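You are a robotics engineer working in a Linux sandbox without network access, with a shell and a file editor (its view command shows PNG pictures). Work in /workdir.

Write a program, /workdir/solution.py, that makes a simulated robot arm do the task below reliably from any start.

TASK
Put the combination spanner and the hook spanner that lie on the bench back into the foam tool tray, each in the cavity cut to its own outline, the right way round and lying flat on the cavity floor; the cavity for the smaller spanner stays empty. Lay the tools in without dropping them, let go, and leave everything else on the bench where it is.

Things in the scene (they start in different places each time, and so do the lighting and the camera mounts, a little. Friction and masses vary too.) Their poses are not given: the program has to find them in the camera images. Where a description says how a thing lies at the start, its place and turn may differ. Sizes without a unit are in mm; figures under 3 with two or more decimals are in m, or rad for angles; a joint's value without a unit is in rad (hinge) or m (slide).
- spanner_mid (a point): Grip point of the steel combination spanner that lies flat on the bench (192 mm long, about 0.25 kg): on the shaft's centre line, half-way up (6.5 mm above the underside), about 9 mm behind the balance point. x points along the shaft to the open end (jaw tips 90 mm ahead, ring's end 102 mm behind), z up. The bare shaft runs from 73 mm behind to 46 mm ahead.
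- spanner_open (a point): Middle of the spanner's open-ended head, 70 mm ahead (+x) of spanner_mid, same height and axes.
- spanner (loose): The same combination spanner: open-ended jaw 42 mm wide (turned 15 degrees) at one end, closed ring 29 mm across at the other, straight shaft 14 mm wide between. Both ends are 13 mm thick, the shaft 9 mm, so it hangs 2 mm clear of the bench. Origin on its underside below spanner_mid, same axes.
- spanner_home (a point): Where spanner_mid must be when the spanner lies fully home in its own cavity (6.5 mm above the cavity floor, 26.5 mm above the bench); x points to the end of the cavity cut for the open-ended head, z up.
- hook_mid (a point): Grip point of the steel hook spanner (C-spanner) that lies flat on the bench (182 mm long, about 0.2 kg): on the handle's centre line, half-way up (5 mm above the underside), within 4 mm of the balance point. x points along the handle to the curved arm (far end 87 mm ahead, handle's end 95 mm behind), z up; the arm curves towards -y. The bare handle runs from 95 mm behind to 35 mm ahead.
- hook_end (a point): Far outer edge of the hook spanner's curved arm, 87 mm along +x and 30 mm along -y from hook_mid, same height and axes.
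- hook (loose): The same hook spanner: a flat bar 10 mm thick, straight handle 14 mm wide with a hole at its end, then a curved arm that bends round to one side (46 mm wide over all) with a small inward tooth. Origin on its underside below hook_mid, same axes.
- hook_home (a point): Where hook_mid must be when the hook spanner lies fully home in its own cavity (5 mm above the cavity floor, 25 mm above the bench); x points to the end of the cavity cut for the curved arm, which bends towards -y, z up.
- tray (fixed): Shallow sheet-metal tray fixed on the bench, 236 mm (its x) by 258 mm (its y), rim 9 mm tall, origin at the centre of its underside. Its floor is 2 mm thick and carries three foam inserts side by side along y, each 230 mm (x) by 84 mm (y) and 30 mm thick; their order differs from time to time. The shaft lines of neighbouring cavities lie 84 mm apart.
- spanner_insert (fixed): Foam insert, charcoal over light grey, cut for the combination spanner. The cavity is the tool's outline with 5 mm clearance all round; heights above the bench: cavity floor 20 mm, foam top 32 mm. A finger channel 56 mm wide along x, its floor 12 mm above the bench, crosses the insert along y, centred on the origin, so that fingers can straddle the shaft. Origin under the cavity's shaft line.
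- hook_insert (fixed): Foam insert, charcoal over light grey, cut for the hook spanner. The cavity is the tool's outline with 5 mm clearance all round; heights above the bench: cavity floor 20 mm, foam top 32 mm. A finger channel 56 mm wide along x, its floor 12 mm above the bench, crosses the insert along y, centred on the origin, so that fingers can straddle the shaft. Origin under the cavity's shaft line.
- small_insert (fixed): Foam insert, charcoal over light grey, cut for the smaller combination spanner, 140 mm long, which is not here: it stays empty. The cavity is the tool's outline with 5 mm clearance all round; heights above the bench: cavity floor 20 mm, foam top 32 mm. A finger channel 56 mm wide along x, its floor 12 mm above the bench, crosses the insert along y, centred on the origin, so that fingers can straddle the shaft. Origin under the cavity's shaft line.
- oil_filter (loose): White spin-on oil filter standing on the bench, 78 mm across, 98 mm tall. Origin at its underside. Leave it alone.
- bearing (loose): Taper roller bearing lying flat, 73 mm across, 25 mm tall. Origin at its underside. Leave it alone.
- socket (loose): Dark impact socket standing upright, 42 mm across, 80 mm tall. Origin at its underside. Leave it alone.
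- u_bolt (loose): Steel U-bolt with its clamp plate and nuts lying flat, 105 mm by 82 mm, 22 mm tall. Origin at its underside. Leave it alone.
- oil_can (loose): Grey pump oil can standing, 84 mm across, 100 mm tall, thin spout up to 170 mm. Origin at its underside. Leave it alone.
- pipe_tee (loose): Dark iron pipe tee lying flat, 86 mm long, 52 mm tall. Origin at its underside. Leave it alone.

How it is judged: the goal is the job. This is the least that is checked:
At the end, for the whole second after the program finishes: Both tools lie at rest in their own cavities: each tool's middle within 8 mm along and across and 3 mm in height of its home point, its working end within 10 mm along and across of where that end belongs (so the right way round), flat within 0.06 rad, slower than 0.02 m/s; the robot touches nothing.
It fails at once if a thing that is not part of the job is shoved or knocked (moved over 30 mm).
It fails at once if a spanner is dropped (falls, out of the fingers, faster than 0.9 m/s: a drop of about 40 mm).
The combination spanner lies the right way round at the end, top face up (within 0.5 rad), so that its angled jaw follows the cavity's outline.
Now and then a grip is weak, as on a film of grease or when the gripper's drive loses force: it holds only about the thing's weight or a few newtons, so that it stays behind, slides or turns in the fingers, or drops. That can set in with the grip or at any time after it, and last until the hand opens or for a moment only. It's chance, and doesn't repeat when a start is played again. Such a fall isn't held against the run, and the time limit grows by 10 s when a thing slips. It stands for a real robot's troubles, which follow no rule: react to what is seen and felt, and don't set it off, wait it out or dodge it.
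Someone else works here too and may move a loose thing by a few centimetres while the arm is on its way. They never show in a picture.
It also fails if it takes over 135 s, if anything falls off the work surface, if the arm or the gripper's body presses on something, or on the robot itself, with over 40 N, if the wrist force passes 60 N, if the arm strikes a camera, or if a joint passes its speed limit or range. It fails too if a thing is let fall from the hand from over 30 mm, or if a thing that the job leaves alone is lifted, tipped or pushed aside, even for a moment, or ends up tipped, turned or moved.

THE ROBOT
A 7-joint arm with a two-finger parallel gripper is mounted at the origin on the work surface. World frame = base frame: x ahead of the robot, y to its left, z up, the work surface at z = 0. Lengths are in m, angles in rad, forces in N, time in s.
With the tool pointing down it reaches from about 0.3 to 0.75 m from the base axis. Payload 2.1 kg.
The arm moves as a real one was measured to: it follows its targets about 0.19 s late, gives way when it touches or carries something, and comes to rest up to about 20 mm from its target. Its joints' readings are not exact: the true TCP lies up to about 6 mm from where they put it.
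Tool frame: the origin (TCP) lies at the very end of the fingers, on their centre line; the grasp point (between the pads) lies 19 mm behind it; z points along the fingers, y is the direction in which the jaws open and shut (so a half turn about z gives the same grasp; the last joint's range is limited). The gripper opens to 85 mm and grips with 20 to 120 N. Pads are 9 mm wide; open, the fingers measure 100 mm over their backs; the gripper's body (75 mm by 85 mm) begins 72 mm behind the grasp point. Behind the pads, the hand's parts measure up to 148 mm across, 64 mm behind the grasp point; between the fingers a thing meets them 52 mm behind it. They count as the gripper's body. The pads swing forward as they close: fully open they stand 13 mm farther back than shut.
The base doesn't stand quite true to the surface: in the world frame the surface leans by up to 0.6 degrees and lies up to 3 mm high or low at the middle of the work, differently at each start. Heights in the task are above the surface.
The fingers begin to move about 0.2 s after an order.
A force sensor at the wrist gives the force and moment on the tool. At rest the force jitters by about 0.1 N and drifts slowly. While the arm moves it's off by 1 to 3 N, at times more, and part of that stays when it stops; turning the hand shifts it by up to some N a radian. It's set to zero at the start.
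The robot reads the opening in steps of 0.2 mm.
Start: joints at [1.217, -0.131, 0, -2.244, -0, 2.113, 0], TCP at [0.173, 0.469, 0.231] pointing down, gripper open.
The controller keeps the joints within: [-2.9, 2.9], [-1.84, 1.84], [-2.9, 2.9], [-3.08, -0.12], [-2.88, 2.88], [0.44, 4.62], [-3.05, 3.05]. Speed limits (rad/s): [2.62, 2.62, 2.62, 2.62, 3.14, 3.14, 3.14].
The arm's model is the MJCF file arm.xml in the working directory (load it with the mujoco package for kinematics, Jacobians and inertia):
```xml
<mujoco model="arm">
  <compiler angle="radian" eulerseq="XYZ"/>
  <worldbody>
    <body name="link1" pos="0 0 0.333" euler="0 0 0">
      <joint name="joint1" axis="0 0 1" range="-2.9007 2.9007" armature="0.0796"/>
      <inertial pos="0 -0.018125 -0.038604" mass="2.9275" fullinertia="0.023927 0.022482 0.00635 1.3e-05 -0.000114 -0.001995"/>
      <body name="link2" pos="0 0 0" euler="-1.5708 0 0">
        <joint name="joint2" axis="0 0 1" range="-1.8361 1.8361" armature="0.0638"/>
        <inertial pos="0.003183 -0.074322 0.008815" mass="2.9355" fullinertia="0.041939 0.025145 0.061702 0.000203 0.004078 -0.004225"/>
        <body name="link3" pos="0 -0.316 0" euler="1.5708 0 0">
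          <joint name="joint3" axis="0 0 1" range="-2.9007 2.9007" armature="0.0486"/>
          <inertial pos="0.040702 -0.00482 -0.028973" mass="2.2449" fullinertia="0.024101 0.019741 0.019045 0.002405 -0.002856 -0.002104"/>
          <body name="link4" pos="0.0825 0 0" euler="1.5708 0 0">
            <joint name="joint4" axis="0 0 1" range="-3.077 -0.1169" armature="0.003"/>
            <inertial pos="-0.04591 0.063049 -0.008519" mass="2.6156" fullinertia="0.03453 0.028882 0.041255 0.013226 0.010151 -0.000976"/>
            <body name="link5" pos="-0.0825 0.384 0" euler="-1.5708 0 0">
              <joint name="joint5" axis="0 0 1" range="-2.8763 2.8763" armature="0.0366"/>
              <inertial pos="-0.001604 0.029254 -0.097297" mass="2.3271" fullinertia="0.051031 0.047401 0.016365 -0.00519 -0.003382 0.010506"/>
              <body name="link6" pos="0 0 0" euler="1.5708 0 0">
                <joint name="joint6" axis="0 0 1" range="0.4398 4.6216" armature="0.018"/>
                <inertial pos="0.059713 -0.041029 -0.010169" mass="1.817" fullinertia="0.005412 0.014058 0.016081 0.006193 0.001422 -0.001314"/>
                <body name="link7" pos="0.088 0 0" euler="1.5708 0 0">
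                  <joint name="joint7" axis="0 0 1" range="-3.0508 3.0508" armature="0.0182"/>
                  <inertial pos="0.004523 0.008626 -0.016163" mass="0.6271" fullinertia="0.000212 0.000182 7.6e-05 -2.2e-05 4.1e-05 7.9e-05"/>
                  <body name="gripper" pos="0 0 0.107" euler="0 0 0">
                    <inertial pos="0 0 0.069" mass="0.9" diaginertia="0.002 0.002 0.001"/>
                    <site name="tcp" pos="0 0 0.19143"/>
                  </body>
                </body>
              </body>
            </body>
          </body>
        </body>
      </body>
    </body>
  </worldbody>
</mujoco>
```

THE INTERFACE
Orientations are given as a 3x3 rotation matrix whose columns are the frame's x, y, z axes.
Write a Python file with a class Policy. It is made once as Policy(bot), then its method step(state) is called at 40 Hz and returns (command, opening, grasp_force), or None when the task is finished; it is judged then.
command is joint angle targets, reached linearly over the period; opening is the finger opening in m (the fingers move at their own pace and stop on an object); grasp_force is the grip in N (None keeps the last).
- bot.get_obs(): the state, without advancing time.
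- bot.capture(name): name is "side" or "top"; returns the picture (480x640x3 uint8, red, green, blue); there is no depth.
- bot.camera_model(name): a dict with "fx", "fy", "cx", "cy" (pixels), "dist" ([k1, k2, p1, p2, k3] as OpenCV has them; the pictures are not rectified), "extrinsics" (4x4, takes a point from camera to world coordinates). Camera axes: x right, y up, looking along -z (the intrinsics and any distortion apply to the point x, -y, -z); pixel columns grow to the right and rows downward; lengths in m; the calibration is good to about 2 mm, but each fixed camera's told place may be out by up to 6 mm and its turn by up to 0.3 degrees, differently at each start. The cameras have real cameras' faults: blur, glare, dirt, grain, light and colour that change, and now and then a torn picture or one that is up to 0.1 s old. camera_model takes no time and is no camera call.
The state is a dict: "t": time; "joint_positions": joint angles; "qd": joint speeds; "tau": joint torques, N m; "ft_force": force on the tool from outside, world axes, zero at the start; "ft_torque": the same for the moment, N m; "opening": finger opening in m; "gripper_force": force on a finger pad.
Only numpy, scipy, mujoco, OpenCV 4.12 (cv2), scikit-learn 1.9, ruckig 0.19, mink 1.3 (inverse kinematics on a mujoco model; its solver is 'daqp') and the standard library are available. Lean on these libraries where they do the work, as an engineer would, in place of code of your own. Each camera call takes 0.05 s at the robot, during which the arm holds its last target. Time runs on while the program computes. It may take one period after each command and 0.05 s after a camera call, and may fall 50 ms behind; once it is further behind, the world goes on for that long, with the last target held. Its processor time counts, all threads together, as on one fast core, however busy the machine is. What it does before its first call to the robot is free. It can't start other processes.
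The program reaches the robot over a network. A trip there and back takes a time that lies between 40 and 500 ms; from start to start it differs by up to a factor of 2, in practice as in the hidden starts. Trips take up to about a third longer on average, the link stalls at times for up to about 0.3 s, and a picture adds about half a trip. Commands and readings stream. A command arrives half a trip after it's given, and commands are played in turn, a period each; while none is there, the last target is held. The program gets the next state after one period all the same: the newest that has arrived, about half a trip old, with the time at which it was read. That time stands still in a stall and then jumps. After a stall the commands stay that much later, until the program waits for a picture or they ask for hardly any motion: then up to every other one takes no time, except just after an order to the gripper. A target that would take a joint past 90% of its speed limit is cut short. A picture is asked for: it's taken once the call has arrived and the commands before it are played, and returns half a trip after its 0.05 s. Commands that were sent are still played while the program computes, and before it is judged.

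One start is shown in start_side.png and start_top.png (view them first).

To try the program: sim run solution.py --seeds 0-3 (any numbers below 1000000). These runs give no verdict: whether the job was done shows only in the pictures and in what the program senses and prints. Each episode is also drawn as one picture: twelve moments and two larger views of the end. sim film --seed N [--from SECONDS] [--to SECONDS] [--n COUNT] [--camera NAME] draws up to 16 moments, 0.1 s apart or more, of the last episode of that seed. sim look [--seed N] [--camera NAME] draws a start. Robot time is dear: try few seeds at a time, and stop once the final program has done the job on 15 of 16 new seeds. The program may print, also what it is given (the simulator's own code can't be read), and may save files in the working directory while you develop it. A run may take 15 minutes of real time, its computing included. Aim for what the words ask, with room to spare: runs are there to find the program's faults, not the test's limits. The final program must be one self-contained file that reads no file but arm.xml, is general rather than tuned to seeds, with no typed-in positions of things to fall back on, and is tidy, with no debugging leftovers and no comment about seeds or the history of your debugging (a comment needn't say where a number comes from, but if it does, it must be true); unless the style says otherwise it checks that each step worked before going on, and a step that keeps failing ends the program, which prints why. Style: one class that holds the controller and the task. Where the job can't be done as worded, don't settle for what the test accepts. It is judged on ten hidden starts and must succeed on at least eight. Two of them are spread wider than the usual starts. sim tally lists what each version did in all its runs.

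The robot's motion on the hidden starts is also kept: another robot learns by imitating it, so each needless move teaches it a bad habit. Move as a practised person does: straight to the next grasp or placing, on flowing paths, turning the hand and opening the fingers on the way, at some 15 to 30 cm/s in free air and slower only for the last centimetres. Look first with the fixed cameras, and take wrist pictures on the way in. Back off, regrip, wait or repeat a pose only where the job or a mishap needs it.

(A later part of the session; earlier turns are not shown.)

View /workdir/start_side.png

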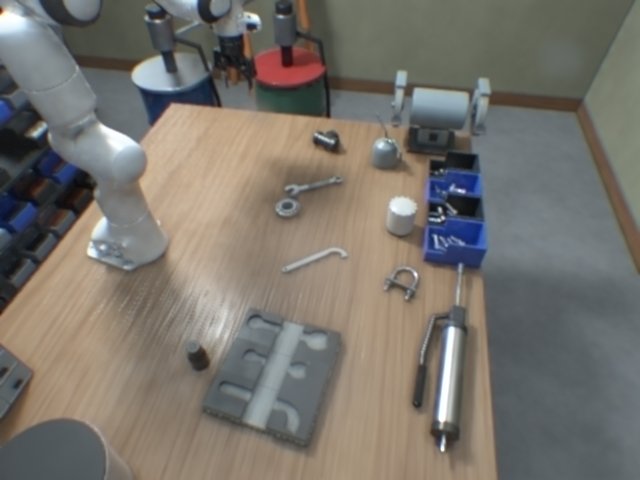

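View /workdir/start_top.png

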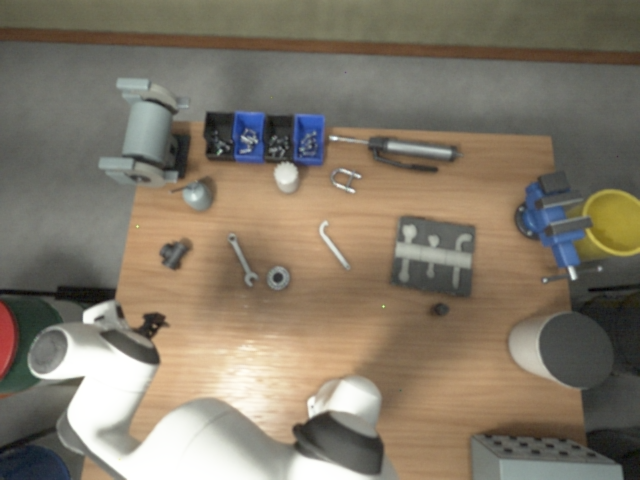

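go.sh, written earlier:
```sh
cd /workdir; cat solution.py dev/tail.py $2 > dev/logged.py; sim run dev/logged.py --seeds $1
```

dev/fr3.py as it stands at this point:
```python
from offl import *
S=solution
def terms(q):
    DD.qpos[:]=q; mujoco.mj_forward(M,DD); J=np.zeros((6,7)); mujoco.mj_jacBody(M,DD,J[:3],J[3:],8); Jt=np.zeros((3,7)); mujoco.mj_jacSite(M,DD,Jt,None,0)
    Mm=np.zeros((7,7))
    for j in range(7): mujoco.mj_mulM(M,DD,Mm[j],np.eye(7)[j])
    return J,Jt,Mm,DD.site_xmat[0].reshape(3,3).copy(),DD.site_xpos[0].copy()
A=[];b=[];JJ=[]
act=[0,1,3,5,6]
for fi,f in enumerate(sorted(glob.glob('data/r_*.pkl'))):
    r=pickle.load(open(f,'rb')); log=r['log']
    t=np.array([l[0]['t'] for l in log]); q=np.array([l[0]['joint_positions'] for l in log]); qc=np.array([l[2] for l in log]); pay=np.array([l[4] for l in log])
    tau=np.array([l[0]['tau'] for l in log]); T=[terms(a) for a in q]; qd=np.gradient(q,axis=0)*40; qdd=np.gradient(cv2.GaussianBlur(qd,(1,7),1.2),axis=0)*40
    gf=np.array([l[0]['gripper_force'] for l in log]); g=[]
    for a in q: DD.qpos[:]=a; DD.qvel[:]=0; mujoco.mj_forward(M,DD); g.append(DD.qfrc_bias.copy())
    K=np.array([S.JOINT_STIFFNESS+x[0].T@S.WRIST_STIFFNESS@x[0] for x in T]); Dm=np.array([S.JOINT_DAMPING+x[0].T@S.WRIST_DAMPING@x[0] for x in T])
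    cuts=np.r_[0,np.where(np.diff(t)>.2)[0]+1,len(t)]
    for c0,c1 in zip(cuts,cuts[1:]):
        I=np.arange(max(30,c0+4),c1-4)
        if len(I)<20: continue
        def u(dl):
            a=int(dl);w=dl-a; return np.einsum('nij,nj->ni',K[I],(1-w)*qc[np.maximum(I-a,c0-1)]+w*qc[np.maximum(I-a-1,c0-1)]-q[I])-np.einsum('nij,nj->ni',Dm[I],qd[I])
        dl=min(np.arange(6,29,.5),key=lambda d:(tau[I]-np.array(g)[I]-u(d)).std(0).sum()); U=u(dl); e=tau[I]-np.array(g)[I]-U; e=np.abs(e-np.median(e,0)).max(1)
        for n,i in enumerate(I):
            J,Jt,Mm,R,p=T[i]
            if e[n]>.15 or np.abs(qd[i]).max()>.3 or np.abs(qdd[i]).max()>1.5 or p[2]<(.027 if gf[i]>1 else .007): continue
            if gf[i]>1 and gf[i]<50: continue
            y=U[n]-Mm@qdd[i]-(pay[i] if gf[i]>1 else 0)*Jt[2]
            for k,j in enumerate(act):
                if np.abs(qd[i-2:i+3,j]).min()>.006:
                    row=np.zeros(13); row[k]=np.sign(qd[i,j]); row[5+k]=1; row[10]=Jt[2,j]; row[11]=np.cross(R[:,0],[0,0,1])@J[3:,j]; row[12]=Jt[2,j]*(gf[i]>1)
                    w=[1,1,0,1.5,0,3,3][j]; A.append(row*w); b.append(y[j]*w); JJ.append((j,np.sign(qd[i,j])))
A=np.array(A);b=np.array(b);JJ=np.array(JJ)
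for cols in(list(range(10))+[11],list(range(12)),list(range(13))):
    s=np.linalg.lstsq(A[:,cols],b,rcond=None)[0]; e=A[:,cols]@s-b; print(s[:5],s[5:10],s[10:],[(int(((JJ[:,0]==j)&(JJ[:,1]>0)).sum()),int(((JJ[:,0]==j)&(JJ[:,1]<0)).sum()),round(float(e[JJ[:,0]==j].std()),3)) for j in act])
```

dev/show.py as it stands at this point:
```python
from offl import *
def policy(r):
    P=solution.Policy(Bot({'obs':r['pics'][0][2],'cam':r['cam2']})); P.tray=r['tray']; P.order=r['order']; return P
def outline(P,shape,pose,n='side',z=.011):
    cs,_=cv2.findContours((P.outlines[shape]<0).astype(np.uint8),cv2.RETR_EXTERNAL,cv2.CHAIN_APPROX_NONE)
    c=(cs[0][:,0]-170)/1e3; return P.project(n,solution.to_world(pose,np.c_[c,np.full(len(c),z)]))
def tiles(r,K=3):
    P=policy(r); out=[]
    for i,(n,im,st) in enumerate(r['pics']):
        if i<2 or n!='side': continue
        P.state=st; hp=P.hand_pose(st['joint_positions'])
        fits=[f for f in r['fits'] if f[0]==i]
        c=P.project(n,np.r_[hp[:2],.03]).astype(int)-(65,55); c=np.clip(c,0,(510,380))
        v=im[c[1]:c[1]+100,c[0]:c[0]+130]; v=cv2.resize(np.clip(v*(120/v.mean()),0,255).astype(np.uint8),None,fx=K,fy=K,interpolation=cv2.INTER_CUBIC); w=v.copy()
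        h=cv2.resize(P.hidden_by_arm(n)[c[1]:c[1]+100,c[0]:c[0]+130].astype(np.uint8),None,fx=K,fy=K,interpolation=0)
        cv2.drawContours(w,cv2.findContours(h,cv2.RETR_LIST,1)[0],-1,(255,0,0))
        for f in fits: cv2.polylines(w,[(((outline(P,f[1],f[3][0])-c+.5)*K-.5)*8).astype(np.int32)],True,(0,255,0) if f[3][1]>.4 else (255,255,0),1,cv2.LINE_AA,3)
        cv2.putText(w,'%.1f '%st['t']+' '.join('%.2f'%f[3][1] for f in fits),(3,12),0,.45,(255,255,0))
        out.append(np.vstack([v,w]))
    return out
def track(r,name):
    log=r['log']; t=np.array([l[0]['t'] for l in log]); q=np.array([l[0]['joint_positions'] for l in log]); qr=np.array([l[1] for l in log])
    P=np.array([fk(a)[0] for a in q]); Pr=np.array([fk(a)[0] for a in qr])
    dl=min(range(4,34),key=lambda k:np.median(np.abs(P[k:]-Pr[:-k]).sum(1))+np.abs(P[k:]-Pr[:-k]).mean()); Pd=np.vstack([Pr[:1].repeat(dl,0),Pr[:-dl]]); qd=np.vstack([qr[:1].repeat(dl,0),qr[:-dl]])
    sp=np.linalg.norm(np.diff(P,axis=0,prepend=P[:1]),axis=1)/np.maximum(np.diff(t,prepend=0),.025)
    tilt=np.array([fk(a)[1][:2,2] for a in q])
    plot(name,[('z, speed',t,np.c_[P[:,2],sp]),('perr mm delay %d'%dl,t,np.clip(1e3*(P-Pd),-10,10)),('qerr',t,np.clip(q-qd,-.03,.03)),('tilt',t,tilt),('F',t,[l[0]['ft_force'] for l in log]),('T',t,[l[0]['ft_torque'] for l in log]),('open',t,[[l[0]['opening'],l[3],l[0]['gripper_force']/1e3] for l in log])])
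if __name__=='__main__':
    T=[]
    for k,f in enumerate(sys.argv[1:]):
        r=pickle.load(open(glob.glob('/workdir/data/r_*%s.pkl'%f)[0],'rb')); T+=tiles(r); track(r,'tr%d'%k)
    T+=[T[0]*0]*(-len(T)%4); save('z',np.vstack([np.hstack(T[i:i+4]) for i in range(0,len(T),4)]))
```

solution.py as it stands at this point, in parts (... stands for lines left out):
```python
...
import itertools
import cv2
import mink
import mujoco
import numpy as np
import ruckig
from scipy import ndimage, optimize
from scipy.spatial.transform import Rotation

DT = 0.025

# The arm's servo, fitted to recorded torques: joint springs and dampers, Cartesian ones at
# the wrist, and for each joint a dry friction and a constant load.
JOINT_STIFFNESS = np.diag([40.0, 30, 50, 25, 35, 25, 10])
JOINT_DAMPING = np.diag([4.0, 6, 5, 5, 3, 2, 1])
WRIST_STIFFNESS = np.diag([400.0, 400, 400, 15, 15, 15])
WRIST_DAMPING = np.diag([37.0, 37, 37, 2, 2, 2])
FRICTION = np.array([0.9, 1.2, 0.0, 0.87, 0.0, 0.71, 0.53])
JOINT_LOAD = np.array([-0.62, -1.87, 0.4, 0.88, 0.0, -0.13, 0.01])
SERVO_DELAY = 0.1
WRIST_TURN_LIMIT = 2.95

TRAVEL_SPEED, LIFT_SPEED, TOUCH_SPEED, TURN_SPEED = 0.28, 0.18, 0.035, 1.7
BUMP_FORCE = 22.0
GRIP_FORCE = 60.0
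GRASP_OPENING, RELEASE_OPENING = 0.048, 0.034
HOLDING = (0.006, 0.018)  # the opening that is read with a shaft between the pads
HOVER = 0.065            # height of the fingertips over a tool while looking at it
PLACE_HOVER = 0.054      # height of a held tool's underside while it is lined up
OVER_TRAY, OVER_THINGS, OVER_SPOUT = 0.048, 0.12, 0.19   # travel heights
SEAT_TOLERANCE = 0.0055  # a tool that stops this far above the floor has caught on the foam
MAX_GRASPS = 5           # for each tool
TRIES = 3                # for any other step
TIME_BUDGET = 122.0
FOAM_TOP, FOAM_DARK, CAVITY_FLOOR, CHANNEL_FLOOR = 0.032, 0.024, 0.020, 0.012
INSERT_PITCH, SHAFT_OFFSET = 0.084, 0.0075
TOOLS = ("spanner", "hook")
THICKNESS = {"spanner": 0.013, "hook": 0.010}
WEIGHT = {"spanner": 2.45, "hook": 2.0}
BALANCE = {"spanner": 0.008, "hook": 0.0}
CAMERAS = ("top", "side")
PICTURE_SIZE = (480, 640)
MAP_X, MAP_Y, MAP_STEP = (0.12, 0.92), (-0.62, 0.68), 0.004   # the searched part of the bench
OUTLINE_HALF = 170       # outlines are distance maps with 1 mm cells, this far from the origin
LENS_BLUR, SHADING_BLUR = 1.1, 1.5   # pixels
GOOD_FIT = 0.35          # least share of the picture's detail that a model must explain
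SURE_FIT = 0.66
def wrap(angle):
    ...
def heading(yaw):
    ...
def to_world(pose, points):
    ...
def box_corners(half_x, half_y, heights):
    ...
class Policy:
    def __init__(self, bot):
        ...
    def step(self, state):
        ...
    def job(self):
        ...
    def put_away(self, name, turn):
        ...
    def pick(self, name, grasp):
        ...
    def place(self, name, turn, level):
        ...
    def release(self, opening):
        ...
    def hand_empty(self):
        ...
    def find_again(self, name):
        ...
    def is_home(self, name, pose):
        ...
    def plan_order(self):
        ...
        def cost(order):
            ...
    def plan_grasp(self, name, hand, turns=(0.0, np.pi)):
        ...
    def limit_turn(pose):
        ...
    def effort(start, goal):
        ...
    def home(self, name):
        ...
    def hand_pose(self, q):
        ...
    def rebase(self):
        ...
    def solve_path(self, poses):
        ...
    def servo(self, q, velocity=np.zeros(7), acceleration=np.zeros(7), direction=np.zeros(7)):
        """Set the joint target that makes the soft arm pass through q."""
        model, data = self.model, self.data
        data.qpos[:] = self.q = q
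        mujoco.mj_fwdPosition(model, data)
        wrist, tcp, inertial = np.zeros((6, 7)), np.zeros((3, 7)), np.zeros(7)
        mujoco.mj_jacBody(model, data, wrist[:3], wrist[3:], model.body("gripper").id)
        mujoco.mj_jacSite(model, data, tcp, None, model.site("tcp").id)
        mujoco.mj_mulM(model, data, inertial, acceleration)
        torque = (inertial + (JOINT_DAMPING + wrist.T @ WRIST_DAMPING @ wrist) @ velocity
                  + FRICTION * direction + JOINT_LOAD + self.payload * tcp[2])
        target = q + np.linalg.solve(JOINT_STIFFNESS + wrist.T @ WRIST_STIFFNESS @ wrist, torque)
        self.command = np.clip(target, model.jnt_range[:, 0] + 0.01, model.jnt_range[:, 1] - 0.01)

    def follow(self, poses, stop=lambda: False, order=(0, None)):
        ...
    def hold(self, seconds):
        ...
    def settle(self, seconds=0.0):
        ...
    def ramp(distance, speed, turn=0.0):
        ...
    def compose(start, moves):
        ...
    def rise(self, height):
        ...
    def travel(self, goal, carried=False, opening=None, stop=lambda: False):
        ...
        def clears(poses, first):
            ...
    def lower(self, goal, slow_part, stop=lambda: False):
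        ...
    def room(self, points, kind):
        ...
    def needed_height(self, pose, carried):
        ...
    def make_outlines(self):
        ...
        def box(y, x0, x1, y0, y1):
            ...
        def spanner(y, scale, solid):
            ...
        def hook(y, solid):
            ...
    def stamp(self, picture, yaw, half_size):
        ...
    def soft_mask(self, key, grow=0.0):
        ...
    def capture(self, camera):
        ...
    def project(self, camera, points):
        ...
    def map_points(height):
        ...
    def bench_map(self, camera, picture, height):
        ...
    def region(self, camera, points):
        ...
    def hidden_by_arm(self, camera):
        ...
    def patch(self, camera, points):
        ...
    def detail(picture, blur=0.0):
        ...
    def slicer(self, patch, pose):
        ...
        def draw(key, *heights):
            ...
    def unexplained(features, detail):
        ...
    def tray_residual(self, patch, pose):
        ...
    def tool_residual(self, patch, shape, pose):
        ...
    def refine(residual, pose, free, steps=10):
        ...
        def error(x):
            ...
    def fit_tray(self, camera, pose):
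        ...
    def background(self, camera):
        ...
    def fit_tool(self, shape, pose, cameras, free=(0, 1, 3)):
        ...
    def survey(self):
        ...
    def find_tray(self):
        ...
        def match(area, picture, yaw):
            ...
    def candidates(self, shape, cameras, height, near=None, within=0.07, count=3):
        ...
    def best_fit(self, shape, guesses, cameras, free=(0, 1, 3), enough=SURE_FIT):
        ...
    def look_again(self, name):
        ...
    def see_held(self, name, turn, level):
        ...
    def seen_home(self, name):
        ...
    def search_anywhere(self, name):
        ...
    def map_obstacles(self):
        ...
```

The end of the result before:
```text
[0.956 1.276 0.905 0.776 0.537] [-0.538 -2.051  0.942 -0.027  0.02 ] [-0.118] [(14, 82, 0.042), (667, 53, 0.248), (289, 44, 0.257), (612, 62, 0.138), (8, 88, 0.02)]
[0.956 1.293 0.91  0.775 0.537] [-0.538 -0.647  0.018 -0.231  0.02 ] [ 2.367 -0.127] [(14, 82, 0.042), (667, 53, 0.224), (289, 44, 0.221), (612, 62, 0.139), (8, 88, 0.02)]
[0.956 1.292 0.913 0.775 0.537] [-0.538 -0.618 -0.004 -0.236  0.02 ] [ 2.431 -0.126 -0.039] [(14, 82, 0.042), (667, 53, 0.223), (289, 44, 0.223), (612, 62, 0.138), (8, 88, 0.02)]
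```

```bash
cd /workdir/dev; export OMP_NUM_THREADS=1 OPENBLAS_NUM_THREADS=1; sed -i 's/(.027 if gf/(.038 if gf/' fr3.py; cat >> fr3.py <<'E'
from scipy.optimize import least_squares
for cols in(list(range(10))+[11],list(range(12)),list(range(13))):
    r=least_squares(lambda s:A[:,cols]@s-b,np.zeros(len(cols)),loss='soft_l1',f_scale=.03); s=r.x; print(s[:5],s[5:10],s[10:],[np.percentile(np.abs(r.fun[JJ[:,0]==j]),[50,90]) for j in act])
E
python fr3.py
```

```text
[0.956 1.249 0.909 0.775 0.537] [-0.538 -2.032  0.946 -0.024  0.02 ] [-0.117] [(14, 82, 0.042), (507, 44, 0.192), (282, 44, 0.221), (451, 53, 0.137), (8, 87, 0.02)]
[0.956 1.268 0.916 0.774 0.537] [-0.538 -0.44  -0.105 -0.256  0.02 ] [ 2.694 -0.129] [(14, 82, 0.042), (507, 44, 0.158), (282, 44, 0.176), (451, 53, 0.138), (8, 87, 0.02)]
[0.956 1.268 0.915 0.774 0.537] [-0.538 -0.447 -0.1   -0.255  0.02 ] [ 2.681 -0.129  0.008] [(14, 82, 0.042), (507, 44, 0.158), (282, 44, 0.175), (451, 53, 0.138), (8, 87, 0.02)]
[0.957 1.243 0.9   0.772 0.537] [-0.541 -2.026  0.942 -0.021  0.019] [-0.12] [array([0.016, 0.068]), array([0.126, 0.315]), array([0.134, 0.37 ]), array([0.081, 0.224]), array([0.009, 0.031])]
[0.957 1.227 0.901 0.771 0.537] [-0.541 -0.457 -0.07  -0.245  0.019] [ 2.608 -0.132] [array([0.016, 0.068]), array([0.089, 0.254]), array([0.1  , 0.274]), array([0.086, 0.232]), array([0.009, 0.031])]
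[0.957 1.227 0.9   0.771 0.537] [-0.541 -0.465 -0.065 -0.244  0.019] [ 2.593 -0.132  0.007] [array([0.016, 0.068]), array([0.088, 0.258]), array([0.1  , 0.273]), array([0.086, 0.232]), array([0.009, 0.031])]
```

```bash
cd /workdir/dev; export OMP_NUM_THREADS=1 OPENBLAS_NUM_THREADS=1; sed -i "s/^        for n,i in enumerate(I):/        if fi==5 and 5<t[c0]<6: plot('z',[(nm,t[I],v[:,[1,3,5]]) for nm,v in (('res',tau[I]-np.array(g)[I]-U),('qd',qd[I]),('U-Mqdd',U-np.array([T[i][2]@qdd[i] for i in I])),('e',qc[I-24]-q[I]))],H=250)\n&/" fr3.py; python fr3.py >/dev/null
```

View /workdir/pics/z.png

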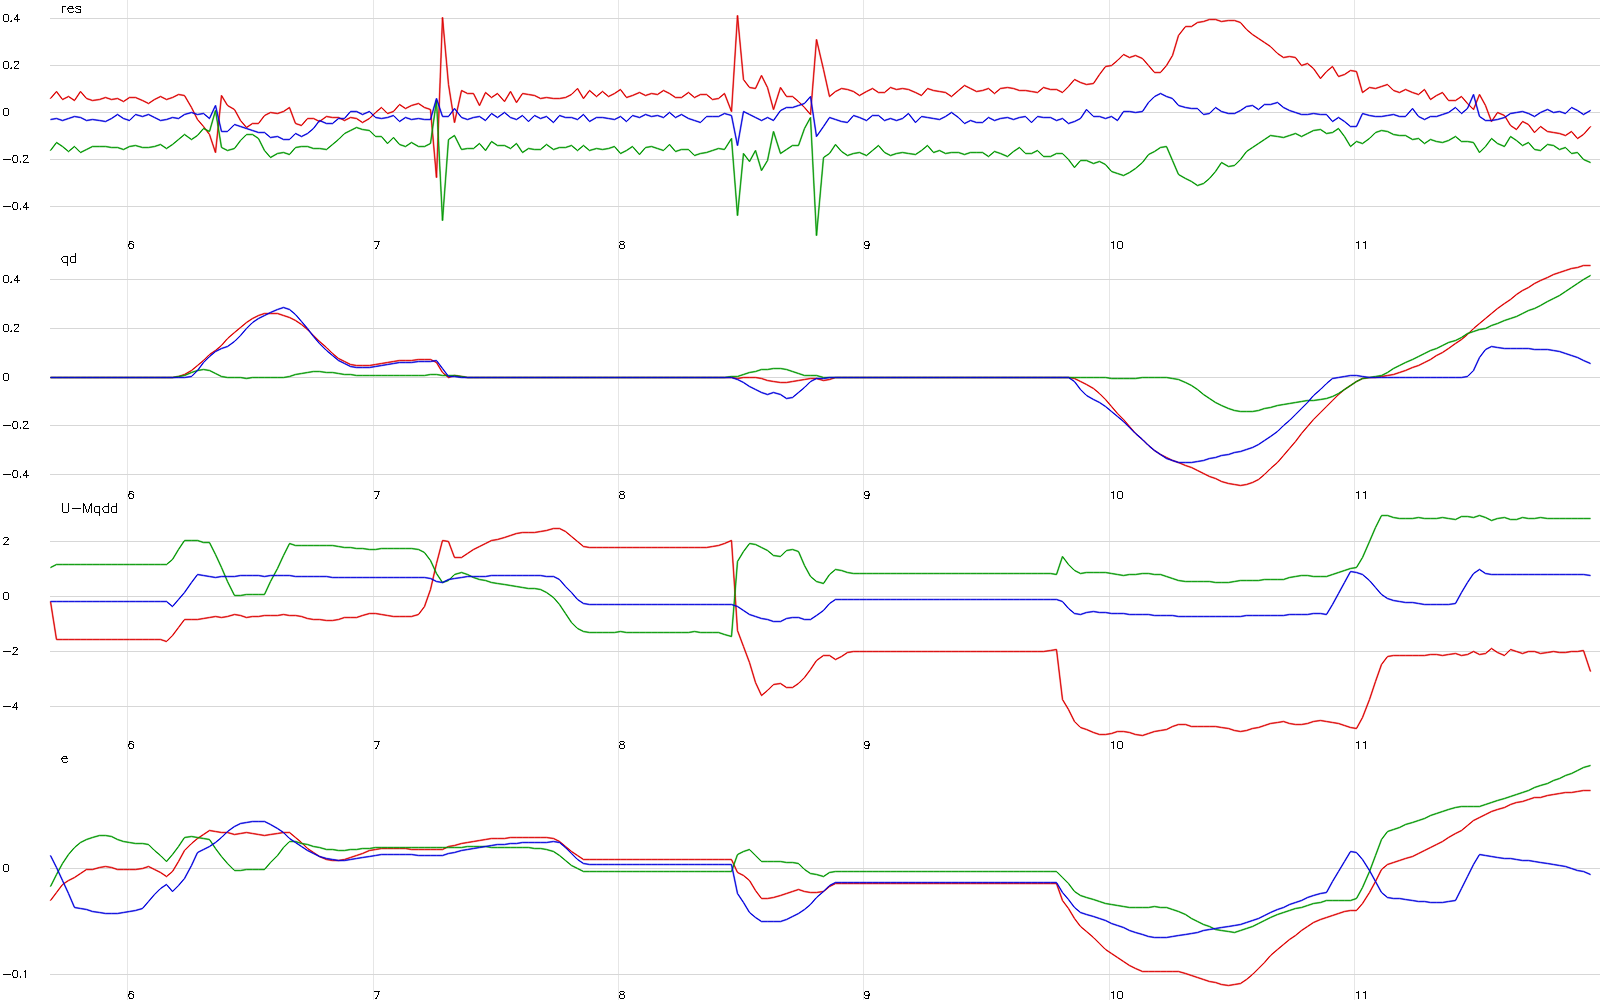

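```bash
cd /workdir; python - <<'E'
s=open('solution.py').read()
def rep(a,b):
    global s
    assert s.count(a)==1,(a,s.count(a)); s=s.replace(a,b)
rep('''# the wrist, and for each joint a dry friction and a constant load.''','''# the flange, a dry friction and a constant load for each joint, and a weight at the hand that
# the servo does not carry.''')
rep('''FRICTION = np.array([0.9, 1.2, 0.0, 0.87, 0.0, 0.71, 0.53])
JOINT_LOAD = np.array([-0.62, -1.87, 0.4, 0.88, 0.0, -0.13, 0.01])''','''FRICTION = np.array([0.96, 1.23, 0.0, 0.9, 0.0, 0.77, 0.54])
JOINT_LOAD = np.array([-0.54, -0.46, 0.4, -0.07, 0.0, -0.245, 0.02])
HAND_WEIGHT, HAND_WEIGHT_X = 2.6, -0.05''')
s=s.replace('WRIST_STIFFNESS','FLANGE_STIFFNESS').replace('WRIST_DAMPING','FLANGE_DAMPING')
i=s.index('        wrist, tcp, inertial'); j=s.index('        self.command = np.clip')
s=s[:i]+'''        hand, site = model.body("gripper").id, data.site("tcp")
        flange, inertial = np.zeros((6, 7)), np.zeros(7)
        mujoco.mj_jacBody(model, data, flange[:3], flange[3:], hand)
        mujoco.mj_mulM(model, data, inertial, acceleration)
        torque = (inertial + (JOINT_DAMPING + flange.T @ FLANGE_DAMPING @ flange) @ velocity
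                  + FRICTION * direction + JOINT_LOAD)
        for weight, x in ((HAND_WEIGHT, HAND_WEIGHT_X), (self.payload, 0.0)):
            mujoco.mj_applyFT(model, data, [0, 0, weight], np.zeros(3), site.xpos + x * site.xmat[::3], hand, torque)
        target = q + np.linalg.solve(JOINT_STIFFNESS + flange.T @ FLANGE_STIFFNESS @ flange, torque)
'''+s[j:]
open('solution.py','w').write(s)
E
cat > dev/probe.py <<'E'
_L=Policy
class Policy(_L):
    def place(s,name,turn,level):
        lo=s.lower; G={}
        def rec(goal,*a):
            G['g']=goal.copy(); yield from lo(goal,*a)
        s.lower=rec; r=yield from super().place(name,turn,level); s.lower=lo
        if r!='seated': return r
        g=G['g']; g[2]=s.hand_pose(s.q)[2]+.003; ex,ey=heading(s.tray[3]),heading(s.tray[3]+np.pi/2)
        for ax in(ey,ex):
            o=[]
            for sg in(1,-1,0):
                st=s.hand_pose(s.q); goal=g+np.r_[ax*sg*.011,0,0]
                yield from s.follow(s.compose(st,[(goal-st,0,s.ramp(np.linalg.norm((goal-st)[:3]),.03))])); yield from s.settle(); 
                h=s.hand_pose(s.state['joint_positions']); o.append(((h-g)[:2]@ax*1e3,(h-g)[3]*1e3,s.state['ft_force'][:2]@ax))
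                s.rebase()
            print('PROBE',name,'y' if ax is ey else 'x',np.array(o).T.ravel(),'centre',round((o[0][0]+o[1][0])/2,2))
        yield from s.lower(g-[0,0,.008,0],.008); s.rebase()
        return r
E
sh dev/go.sh 10-13 dev/probe.py | grep -v "DBG grip\|DBG spanner \[\|DBG hook \["
```

```text
seed 10: ran (51.66 s, 1.69 s of it while the program computed)
  peaks (forces smoothed over 0.04 s; joint_speed as a share of its limit): {'wrist_N': 15.05, 'joint_speed': 0.39}
  printed:
    DBG tray ('hook', 'spanner', 'small') [-0.97 -5.85  0.   -1.19  0.  ] [0.79 0.67]
    DBG spanner relook [ -2.87   3.36   0.   -11.28   0.  ] 0.75
    DBG touch [ 0.49 -0.09  2.1  -0.15] [-2.83 -3.38  7.79]
    8.1 s: the grip on the spanner is weak, gripping again
    DBG spanner held [-17.23  12.08   0.    -6.1    0.  ] 0.74
    DBG seat [-0.3   0.12 -2.41  0.17] [0.39 1.98 0.06] [ 0.14  0.37 -0.01]
    PROBE spanner y [ 7.3  -3.46 -1.05 -1.46  0.81 -0.57 -0.29  4.95  1.37] centre 1.92
    PROBE spanner x [-0.05 -7.23 -0.84 -3.43  0.44  0.15 -3.01  3.17  1.32] centre -3.64
    DBG spanner home [-0.18 -1.1   0.    3.05  0.  ] 0.61
    DBG hook relook [-1.3   0.18  0.   -4.65  0.  ] 0.86
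    DBG touch [ 1.19  0.11  1.19 -0.27] [-2.91  0.09 11.3 ]
    32.0 s: the grip on the hook is weak, gripping again
    DBG hook held [ 2.9   7.47  0.   -4.93  0.  ] 0.67
    DBG seat [ 0.65 -0.43  1.07 -0.03] [0.75 1.73 2.06] [0.09 0.27 0.01]
    PROBE hook y [ 5.82 -3.93 -0.31 -1.42 -0.43 -0.03 -0.5   4.54  1.47] centre 0.94
    PROBE hook x [ 5.27 -4.92 -1.04 -1.89 -0.38  0.13 -0.32  4.17  1.55] centre 0.17
    DBG hook home [-0.2   0.16  0.   -1.34  0.  ] 0.69
    Both tools lie in their cavities.
    /workdir/data/r_1799224136523.pkl
seed 11: ran (47.15 s, 1.85 s of it while the program computed)
  peaks (forces smoothed over 0.04 s; joint_speed as a share of its limit): {'wrist_N': 11.09, 'joint_speed': 0.25}
  printed:
    DBG tray ('small', 'hook', 'spanner') [-6.33  1.58  0.   -0.74  0.  ] [0.67 0.6 ]
    DBG hook relook [ 0.29  0.74  0.   14.39  0.  ] 0.85
    DBG touch [ 0.58 -0.03 -4.   -0.17] [-4.38 -1.93  8.75]
    DBG hook held [1.09 3.03 0.   2.69 0.  ] 0.72
    DBG seat [ 1.82 -1.26  2.26 -0.15] [-2.76  2.8   3.78] [0.26 0.23 0.02]
    PROBE hook y [ 5.54 -4.41 -0.3  -0.65  1.55 -0.09 -1.51  4.74  1.42] centre 0.57
    PROBE hook x [ 5.06 -5.44 -0.38 -3.07  0.42  0.03 -4.68  0.38 -2.45] centre -0.19
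    DBG hook home [-0.23 -0.33  0.   -2.5   0.  ] 0.63
    DBG spanner relook [-0.38  1.54  0.    2.67  0.  ] 0.68
    DBG touch [ 1.21 -0.3  -2.82 -0.18] [-4.77  2.39  8.37]
    DBG spanner held [  0.54   3.04   0.   -12.25   0.  ] 0.66
    DBG seat [ 1.46 -0.7  -0.8  -0.14] [-2.48  2.14  2.16] [0.12 0.23 0.02]
    PROBE spanner y [ 6.05 -4.58 -0.04 -3.91 -0.49 -0.   -1.62  4.42  1.54] centre 0.73
    PROBE spanner x [ 3.31 -7.82 -0.55 -2.05 -0.36  0.04 -4.94 -0.5  -1.63] centre -2.25
    DBG spanner home [ 1.75 -1.79  0.    8.95  0.  ] 0.54
    Both tools lie in their cavities.
    /workdir/data/r_1799224123070.pkl
seed 12: ran (49.62 s, 4.8 s of it while the program computed)
  peaks (forces smoothed over 0.04 s; joint_speed as a share of its limit): {'wrist_N': 11.25, 'joint_speed': 0.39}
  printed:
    DBG tray ('spanner', 'hook', 'small') [  3.54   0.22   0.   -10.38   0.  ] [0.76 0.77]
    DBG hook relook [-0.21  0.26  0.    8.28  0.  ] 0.82
    DBG touch [ 1.09  0.52  0.35 -0.32] [-2.36  0.23  7.41]
    DBG hook held [ 0.71  2.52  0.   62.76  0.  ] 0.48
    DBG dip [ 0.63 -0.28  0.05 -0.16  0.04] 0.8426613868902791
    DBG seat [ 1.91 -0.97  4.57 -0.05] [-1.3   2.52  4.54] [0.03 0.27 0.04]
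    PROBE hook y [ 5.03 -5.33 -0.91 -2.87  1.29 -0.71 -0.74  4.    1.4 ] centre -0.15
    PROBE hook x [ 4.99 -5.23 -0.44 -3.1  -0.2  -0.06 -2.26  2.56  0.04] centre -0.12
    DBG hook home [0.63 0.35 0.   3.3  0.  ] 0.59
    DBG spanner relook [ 0.17 -0.92  0.   -0.95  0.  ] 0.75
    DBG touch [ 0.81  0.37  0.74 -0.4 ] [-3.6   0.14 10.04]
    DBG spanner held [-7.55  8.06  0.    8.3   0.  ] 0.7
    DBG seat [ 0.4  -0.21  6.6   0.18] [-0.08  0.09  5.04] [0.21 0.5  0.06]
    35.1 s: the spanner caught on the foam, lining it up again
    DBG spanner held [-8.09  8.06  0.    3.43  0.  ] 0.6
    DBG seat [ 0.81 -0.8   9.54 -0.72] [-0.52  0.1   6.65] [0.24 0.63 0.05]
    38.2 s: the spanner caught on the foam, lining it up again
    DBG spanner held [-8.08  7.69  0.   -4.78  0.  ] 0.55
    DBG seat [ 0.96 -0.84 11.95 -0.54] [-1.16  0.7   7.57] [0.29 0.7  0.06]
    41.6 s: the spanner does not go in
    DBG search spanner [ 610.9  -370.59   20.82 -157.77   -9.75] [0.53, 0.2, 0.16, 0.52, 0.0, 0.53, -0.05, 0.15, 0.4, 0.4]
    Both tools lie in their cavities.
    /workdir/data/r_1799224134917.pkl
seed 13: ran (49.28 s, 1.85 s of it while the program computed)
  peaks (forces smoothed over 0.04 s; joint_speed as a share of its limit): {'wrist_N': 13.31, 'joint_speed': 0.45}; upsets: ['spanner was moved 32 mm at 4.0 s']
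  printed:
    DBG tray ('spanner', 'small', 'hook') [8.68 1.1  0.   0.94 0.  ] [0.49 0.67]
    DBG hook relook [-0.45  0.77  0.   -7.12  0.  ] 0.87
    DBG touch [ 1.33  0.5   0.15 -0.3 ] [-1.62 -0.15 10.43]
    DBG hook held [-1.25  5.58  0.   -8.23  0.  ] 0.74
    DBG seat [ 1.64 -0.17 -1.17 -0.13] [1.36 2.38 2.46] [ 0.03  0.33 -0.06]
    PROBE hook y [ 7.09 -2.85 -0.14 -1.99  1.   -0.14  0.21  6.48  2.32] centre 2.12
    PROBE hook x [ 4.81 -2.83 -0.02 -1.98 -0.54 -0.11  0.19  5.52  2.85] centre 0.99
    DBG hook home [-0.03  0.11  0.   -5.82  0.  ] 0.6
    DBG spanner relook [-17.82 -27.56   0.    -1.95   0.  ] 0.75
    DBG touch [ 1.18  0.3  -0.45 -0.04] [-2.56  1.29 10.31]
    DBG spanner held [-5.44  5.66  0.   -5.08  0.  ] 0.65
    DBG seat [ 1.53 -0.69 -0.14 -0.16] [ 2.65 -2.65  1.73] [-0.    0.21 -0.09]
    PROBE spanner y [ 6.03 -4.48 -0.46 -1.83  1.67 -0.12 -5.4   0.09 -2.81] centre 0.78
    PROBE spanner x [ 6.59 -4.59 -0.09 -1.91 -0.53 -0.07  1.46  6.06  3.34] centre 1.0
    DBG spanner home [ 0.21 -0.31  0.    2.07  0.  ] 0.66
    Both tools lie in their cavities.
    /workdir/data/r_1799224127262.pkl
seed 10 drawn, picture: /workdir/pics/film_22_10.png
seed 11 drawn, picture: /workdir/pics/film_22_11.png
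seed 12 drawn, picture: /workdir/pics/film_22_12.png
seed 13 drawn, picture: /workdir/pics/film_22_13.png
4 run
```

```bash
cd /workdir/dev; export OMP_NUM_THREADS=1 OPENBLAS_NUM_THREADS=1; sed -i 's/def tiles(r,K=3)/def tiles(r,K=3,t0=0)/' show.py; python show.py 134917
```

View /workdir/pics/z.png

View /workdir/pics/tr0.png

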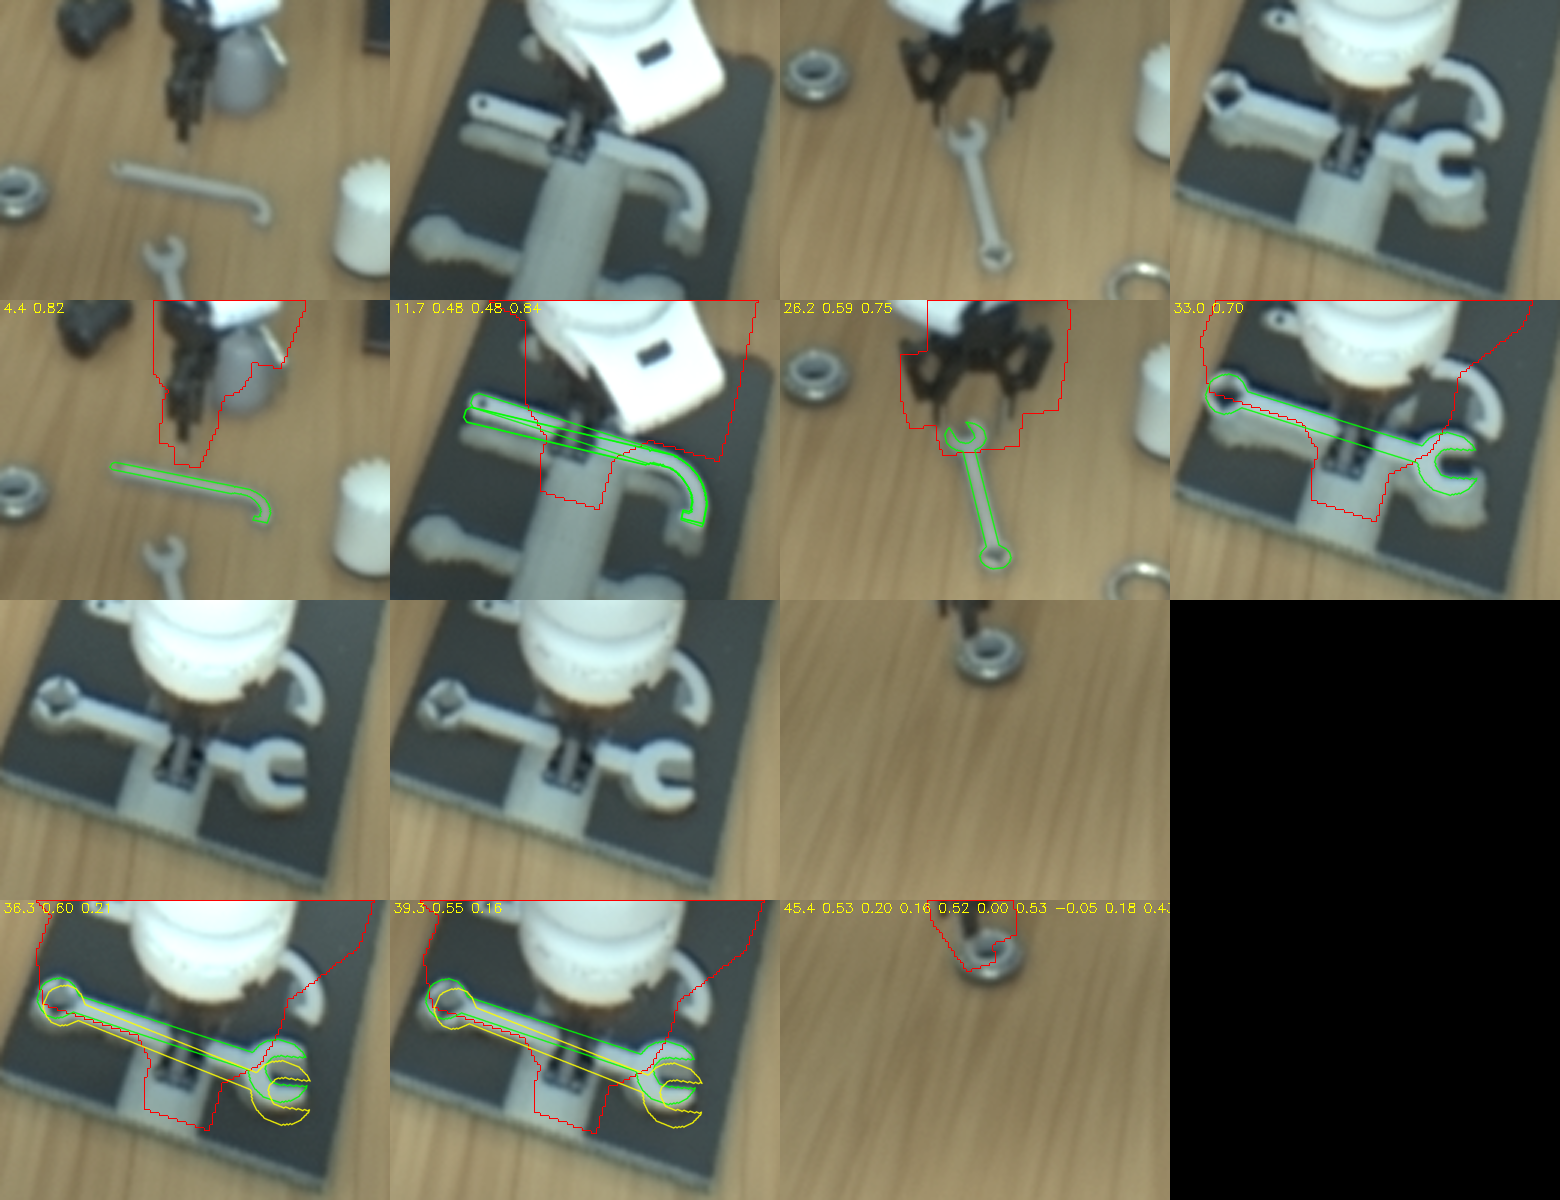

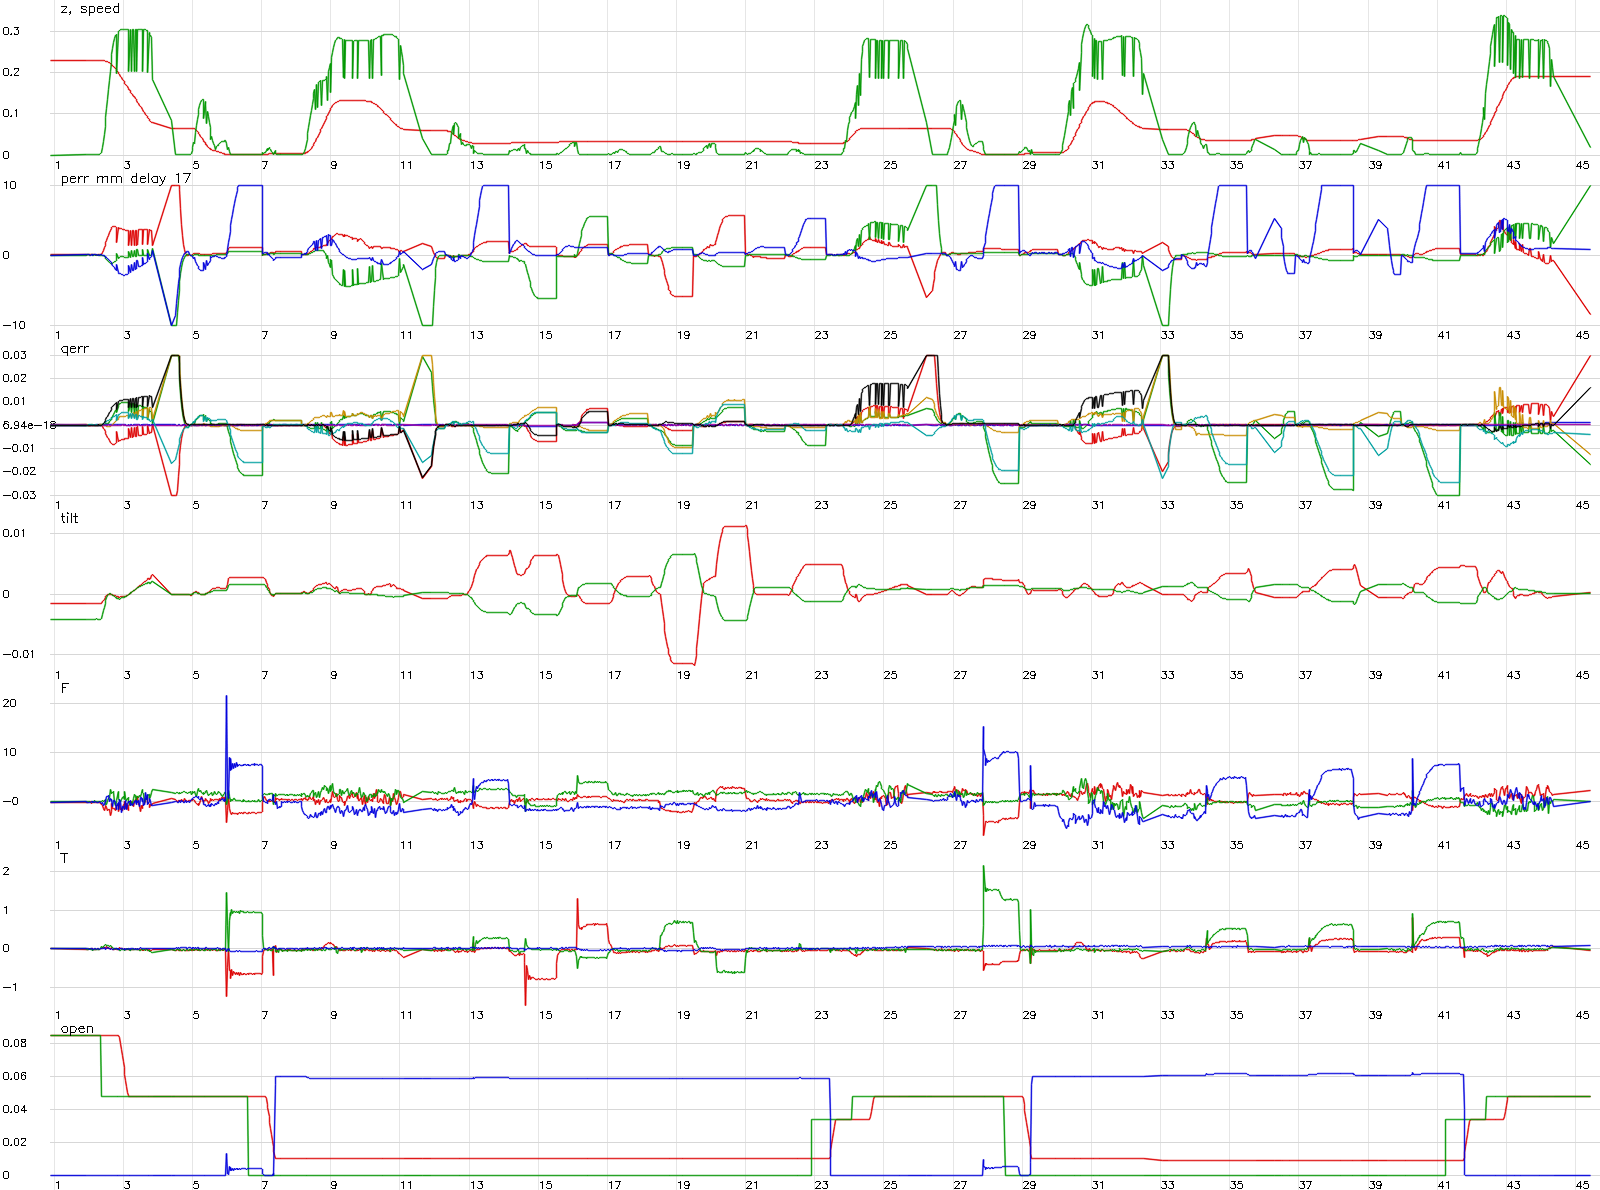

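```bash
cd /workdir/dev; export OMP_NUM_THREADS=1 OPENBLAS_NUM_THREADS=1; cat > off.py <<'E'
from show import *
S=solution; A=[];b=[];out=[]
for f in sorted(glob.glob('data/r_*.pkl'))[int(sys.argv[1]):]:
    r=pickle.load(open(f,'rb')); P=policy(r); log=r['log']; t=np.array([l[0]['t'] for l in log]); op=np.array([l[0]['opening'] for l in log]); ex=S.heading(r['tray'][3]); ey=S.heading(r['tray'][3]+np.pi/2)
    for name in S.TOOLS:
        F=[x for x in r['fits'] if x[1]==name]; held=[x for x in F if .045<x[2][2]<.07 and x[4]==['side']]
        if not held: continue
        h=max([x for x in held if x[0]==held[0][0]],key=lambda x:x[3][1]); pre=[x for x in F if x[0]<h[0] and x[2][2]==0]; g=max([x for x in pre if x[0]==pre[-1][0]],key=lambda x:x[3][1])[3][0]
        st=r['pics'][h[0]][2]; hand=P.hand_pose(st['joint_positions'])
        i=np.where((t<st['t'])&(op>.02))[0][-1]+4; hg=P.hand_pose(log[i][0]['joint_positions']); u=S.heading(g[3])
        along=(hg[:2]-g[:2])@u; d=h[3][0][:2]-hand[:2]
        A+=[ey,ex-u]; b+=[d@ey,d@ex+along]; print(f[-10:-4],name,u,'along',round(along*1e3,1),np.array(b[-2:])*1e3,'tray',r['tray'][:2],'yaw',round((h[3][0][3]-hand[3]+1.57)%np.pi-1.57,3))
A=np.array(A);b=np.array(b)*1e3; s=np.linalg.lstsq(A,b,rcond=None)[0]; print(s,(b-A@s).reshape(-1,2).T,(b-A@s).reshape(-1,2).std(0),np.sqrt((b**2).reshape(-1,2).mean(0)))
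E
python off.py 2
```

```text
906659 spanner [ 0.515 -0.857] along 10.4 [ 2.413 -2.1  ] tray [ 0.567 -0.152] yaw -0.008
906659 hook [ 0.997 -0.079] along 4.0 [2.604 1.282] tray [ 0.567 -0.152] yaw 0.004
910302 spanner [-0.958 -0.285] along 6.6 [  3.834 -10.001] tray [ 0.612 -0.257] yaw -0.036
910302 hook [-0.518  0.856] along -2.3 [  7.322 -11.378] tray [ 0.612 -0.257] yaw 0.003
912129 spanner [0.169 0.986] along 11.2 [ 6.42 -5.22] tray [ 0.5   -0.267] yaw -0.004
912129 hook [-0.332  0.943] along -4.2 [  6.734 -11.766] tray [ 0.5   -0.267] yaw -0.0
914942 spanner [0.196 0.981] along 8.1 [ 6.328 -9.562] tray [ 0.616 -0.246] yaw 0.006
914942 hook [-0.676  0.737] along -3.3 [  8.21 -15.72] tray [ 0.616 -0.246] yaw -0.008
123070 spanner [ 0.878 -0.478] along 10.2 [3.077 2.051] tray [ 0.464 -0.34 ] yaw -0.012
123070 hook [0.445 0.895] along -0.0 [3.202 0.33 ] tray [ 0.464 -0.34 ] yaw 0.003
127262 spanner [-0.967 -0.256] along 6.4 [ 5.597 -7.153] tray [ 0.518 -0.149] yaw -0.005
127262 hook [0.996 0.094] along 2.0 [5.567 0.701] tray [ 0.518 -0.149] yaw -0.008
134917 spanner [-0.307  0.952] along 8.5 [ 6.777 -8.19 ] tray [ 0.622 -0.296] yaw 0.008
134917 hook [ 0.99  -0.142] along 1.5 [7.248 3.453] tray [ 0.622 -0.296] yaw 0.0
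136523 spanner [-0.597  0.803] along 5.4 [  8.82  -21.704] tray [ 0.64  -0.258] yaw -0.006
136523 hook [ 1.    -0.015] along 2.3 [7.869 3.819] tray [ 0.64  -0.258] yaw -0.005
[-4.955  5.553] [[-1.973 -1.782 -0.996  2.492  1.174  1.488  1.342  3.224 -1.193 -1.068  0.112  0.082  2.073  2.544  4.24   3.29 ]
 [-3.399  1.918 -1.175  1.6    4.694  0.396  0.436 -2.753  1.14   9.193  1.247  1.318  4.383  3.526 -8.425  4.647]] [1.905 3.877] [6.099 9.221]
```

```bash
cd /workdir/dev; export OMP_NUM_THREADS=1 OPENBLAS_NUM_THREADS=1; python - <<'E'
s=open('off.py').read()
s=s.replace("A+=[ey,ex-u];","out.append((ex,ey,u,hand,hg,st['joint_positions'],log[i][0]['joint_positions'])); A+=[ey,ex-u];").replace("; print(f[-10","; (f[-10")
s+='''
def polar(h,q):
    r=h[:2]/np.linalg.norm(h[:2]); return np.c_[r,[-h[1],h[0]]]
def J(h,q):
    DD.qpos[:]=q; mujoco.mj_forward(M,DD); j=np.zeros((3,7)); mujoco.mj_jacSite(M,DD,j,None,0); return j[:2,:6]
for nm,F,lam in(('const',lambda h,q:np.eye(2),0),('polar',polar,0),('joint',J,.1),('const+hand',lambda h,q:np.c_[np.eye(2),S.heading(h[3]),S.heading(h[3]+np.pi/2)],0.1)):
    A=np.array([row for ex,ey,u,h,g,qh,qg in out for row in(ey@F(h,qh),ex@F(h,qh)-u@F(g,qg))]); s=np.linalg.solve(A.T@A+lam*np.eye(A.shape[1]),A.T@b); print(nm,s,np.sqrt(((b-A@s)**2).reshape(-1,2).mean(0)))
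'''
open('off.py','w').write(s)
E
python off.py 2
```

```text
[-4.955  5.553] [[-1.973 -1.782 -0.996  2.492  1.174  1.488  1.342  3.224 -1.193 -1.068  0.112  0.082  2.073  2.544  4.24   3.29 ]
 [-3.399  1.918 -1.175  1.6    4.694  0.396  0.436 -2.753  1.14   9.193  1.247  1.318  4.383  3.526 -8.425  4.647]] [1.905 3.877] [6.099 9.221]
const [-4.955  5.553] [2.125 4.05 ]
polar [-7.096  7.976] [1.939 3.267]
joint [  3.375   3.608   4.396  -4.725  -0.345 -10.939] [1.948 3.42 ]
const+hand [-5.085  5.23  -0.011  0.673] [2.185 3.979]
```

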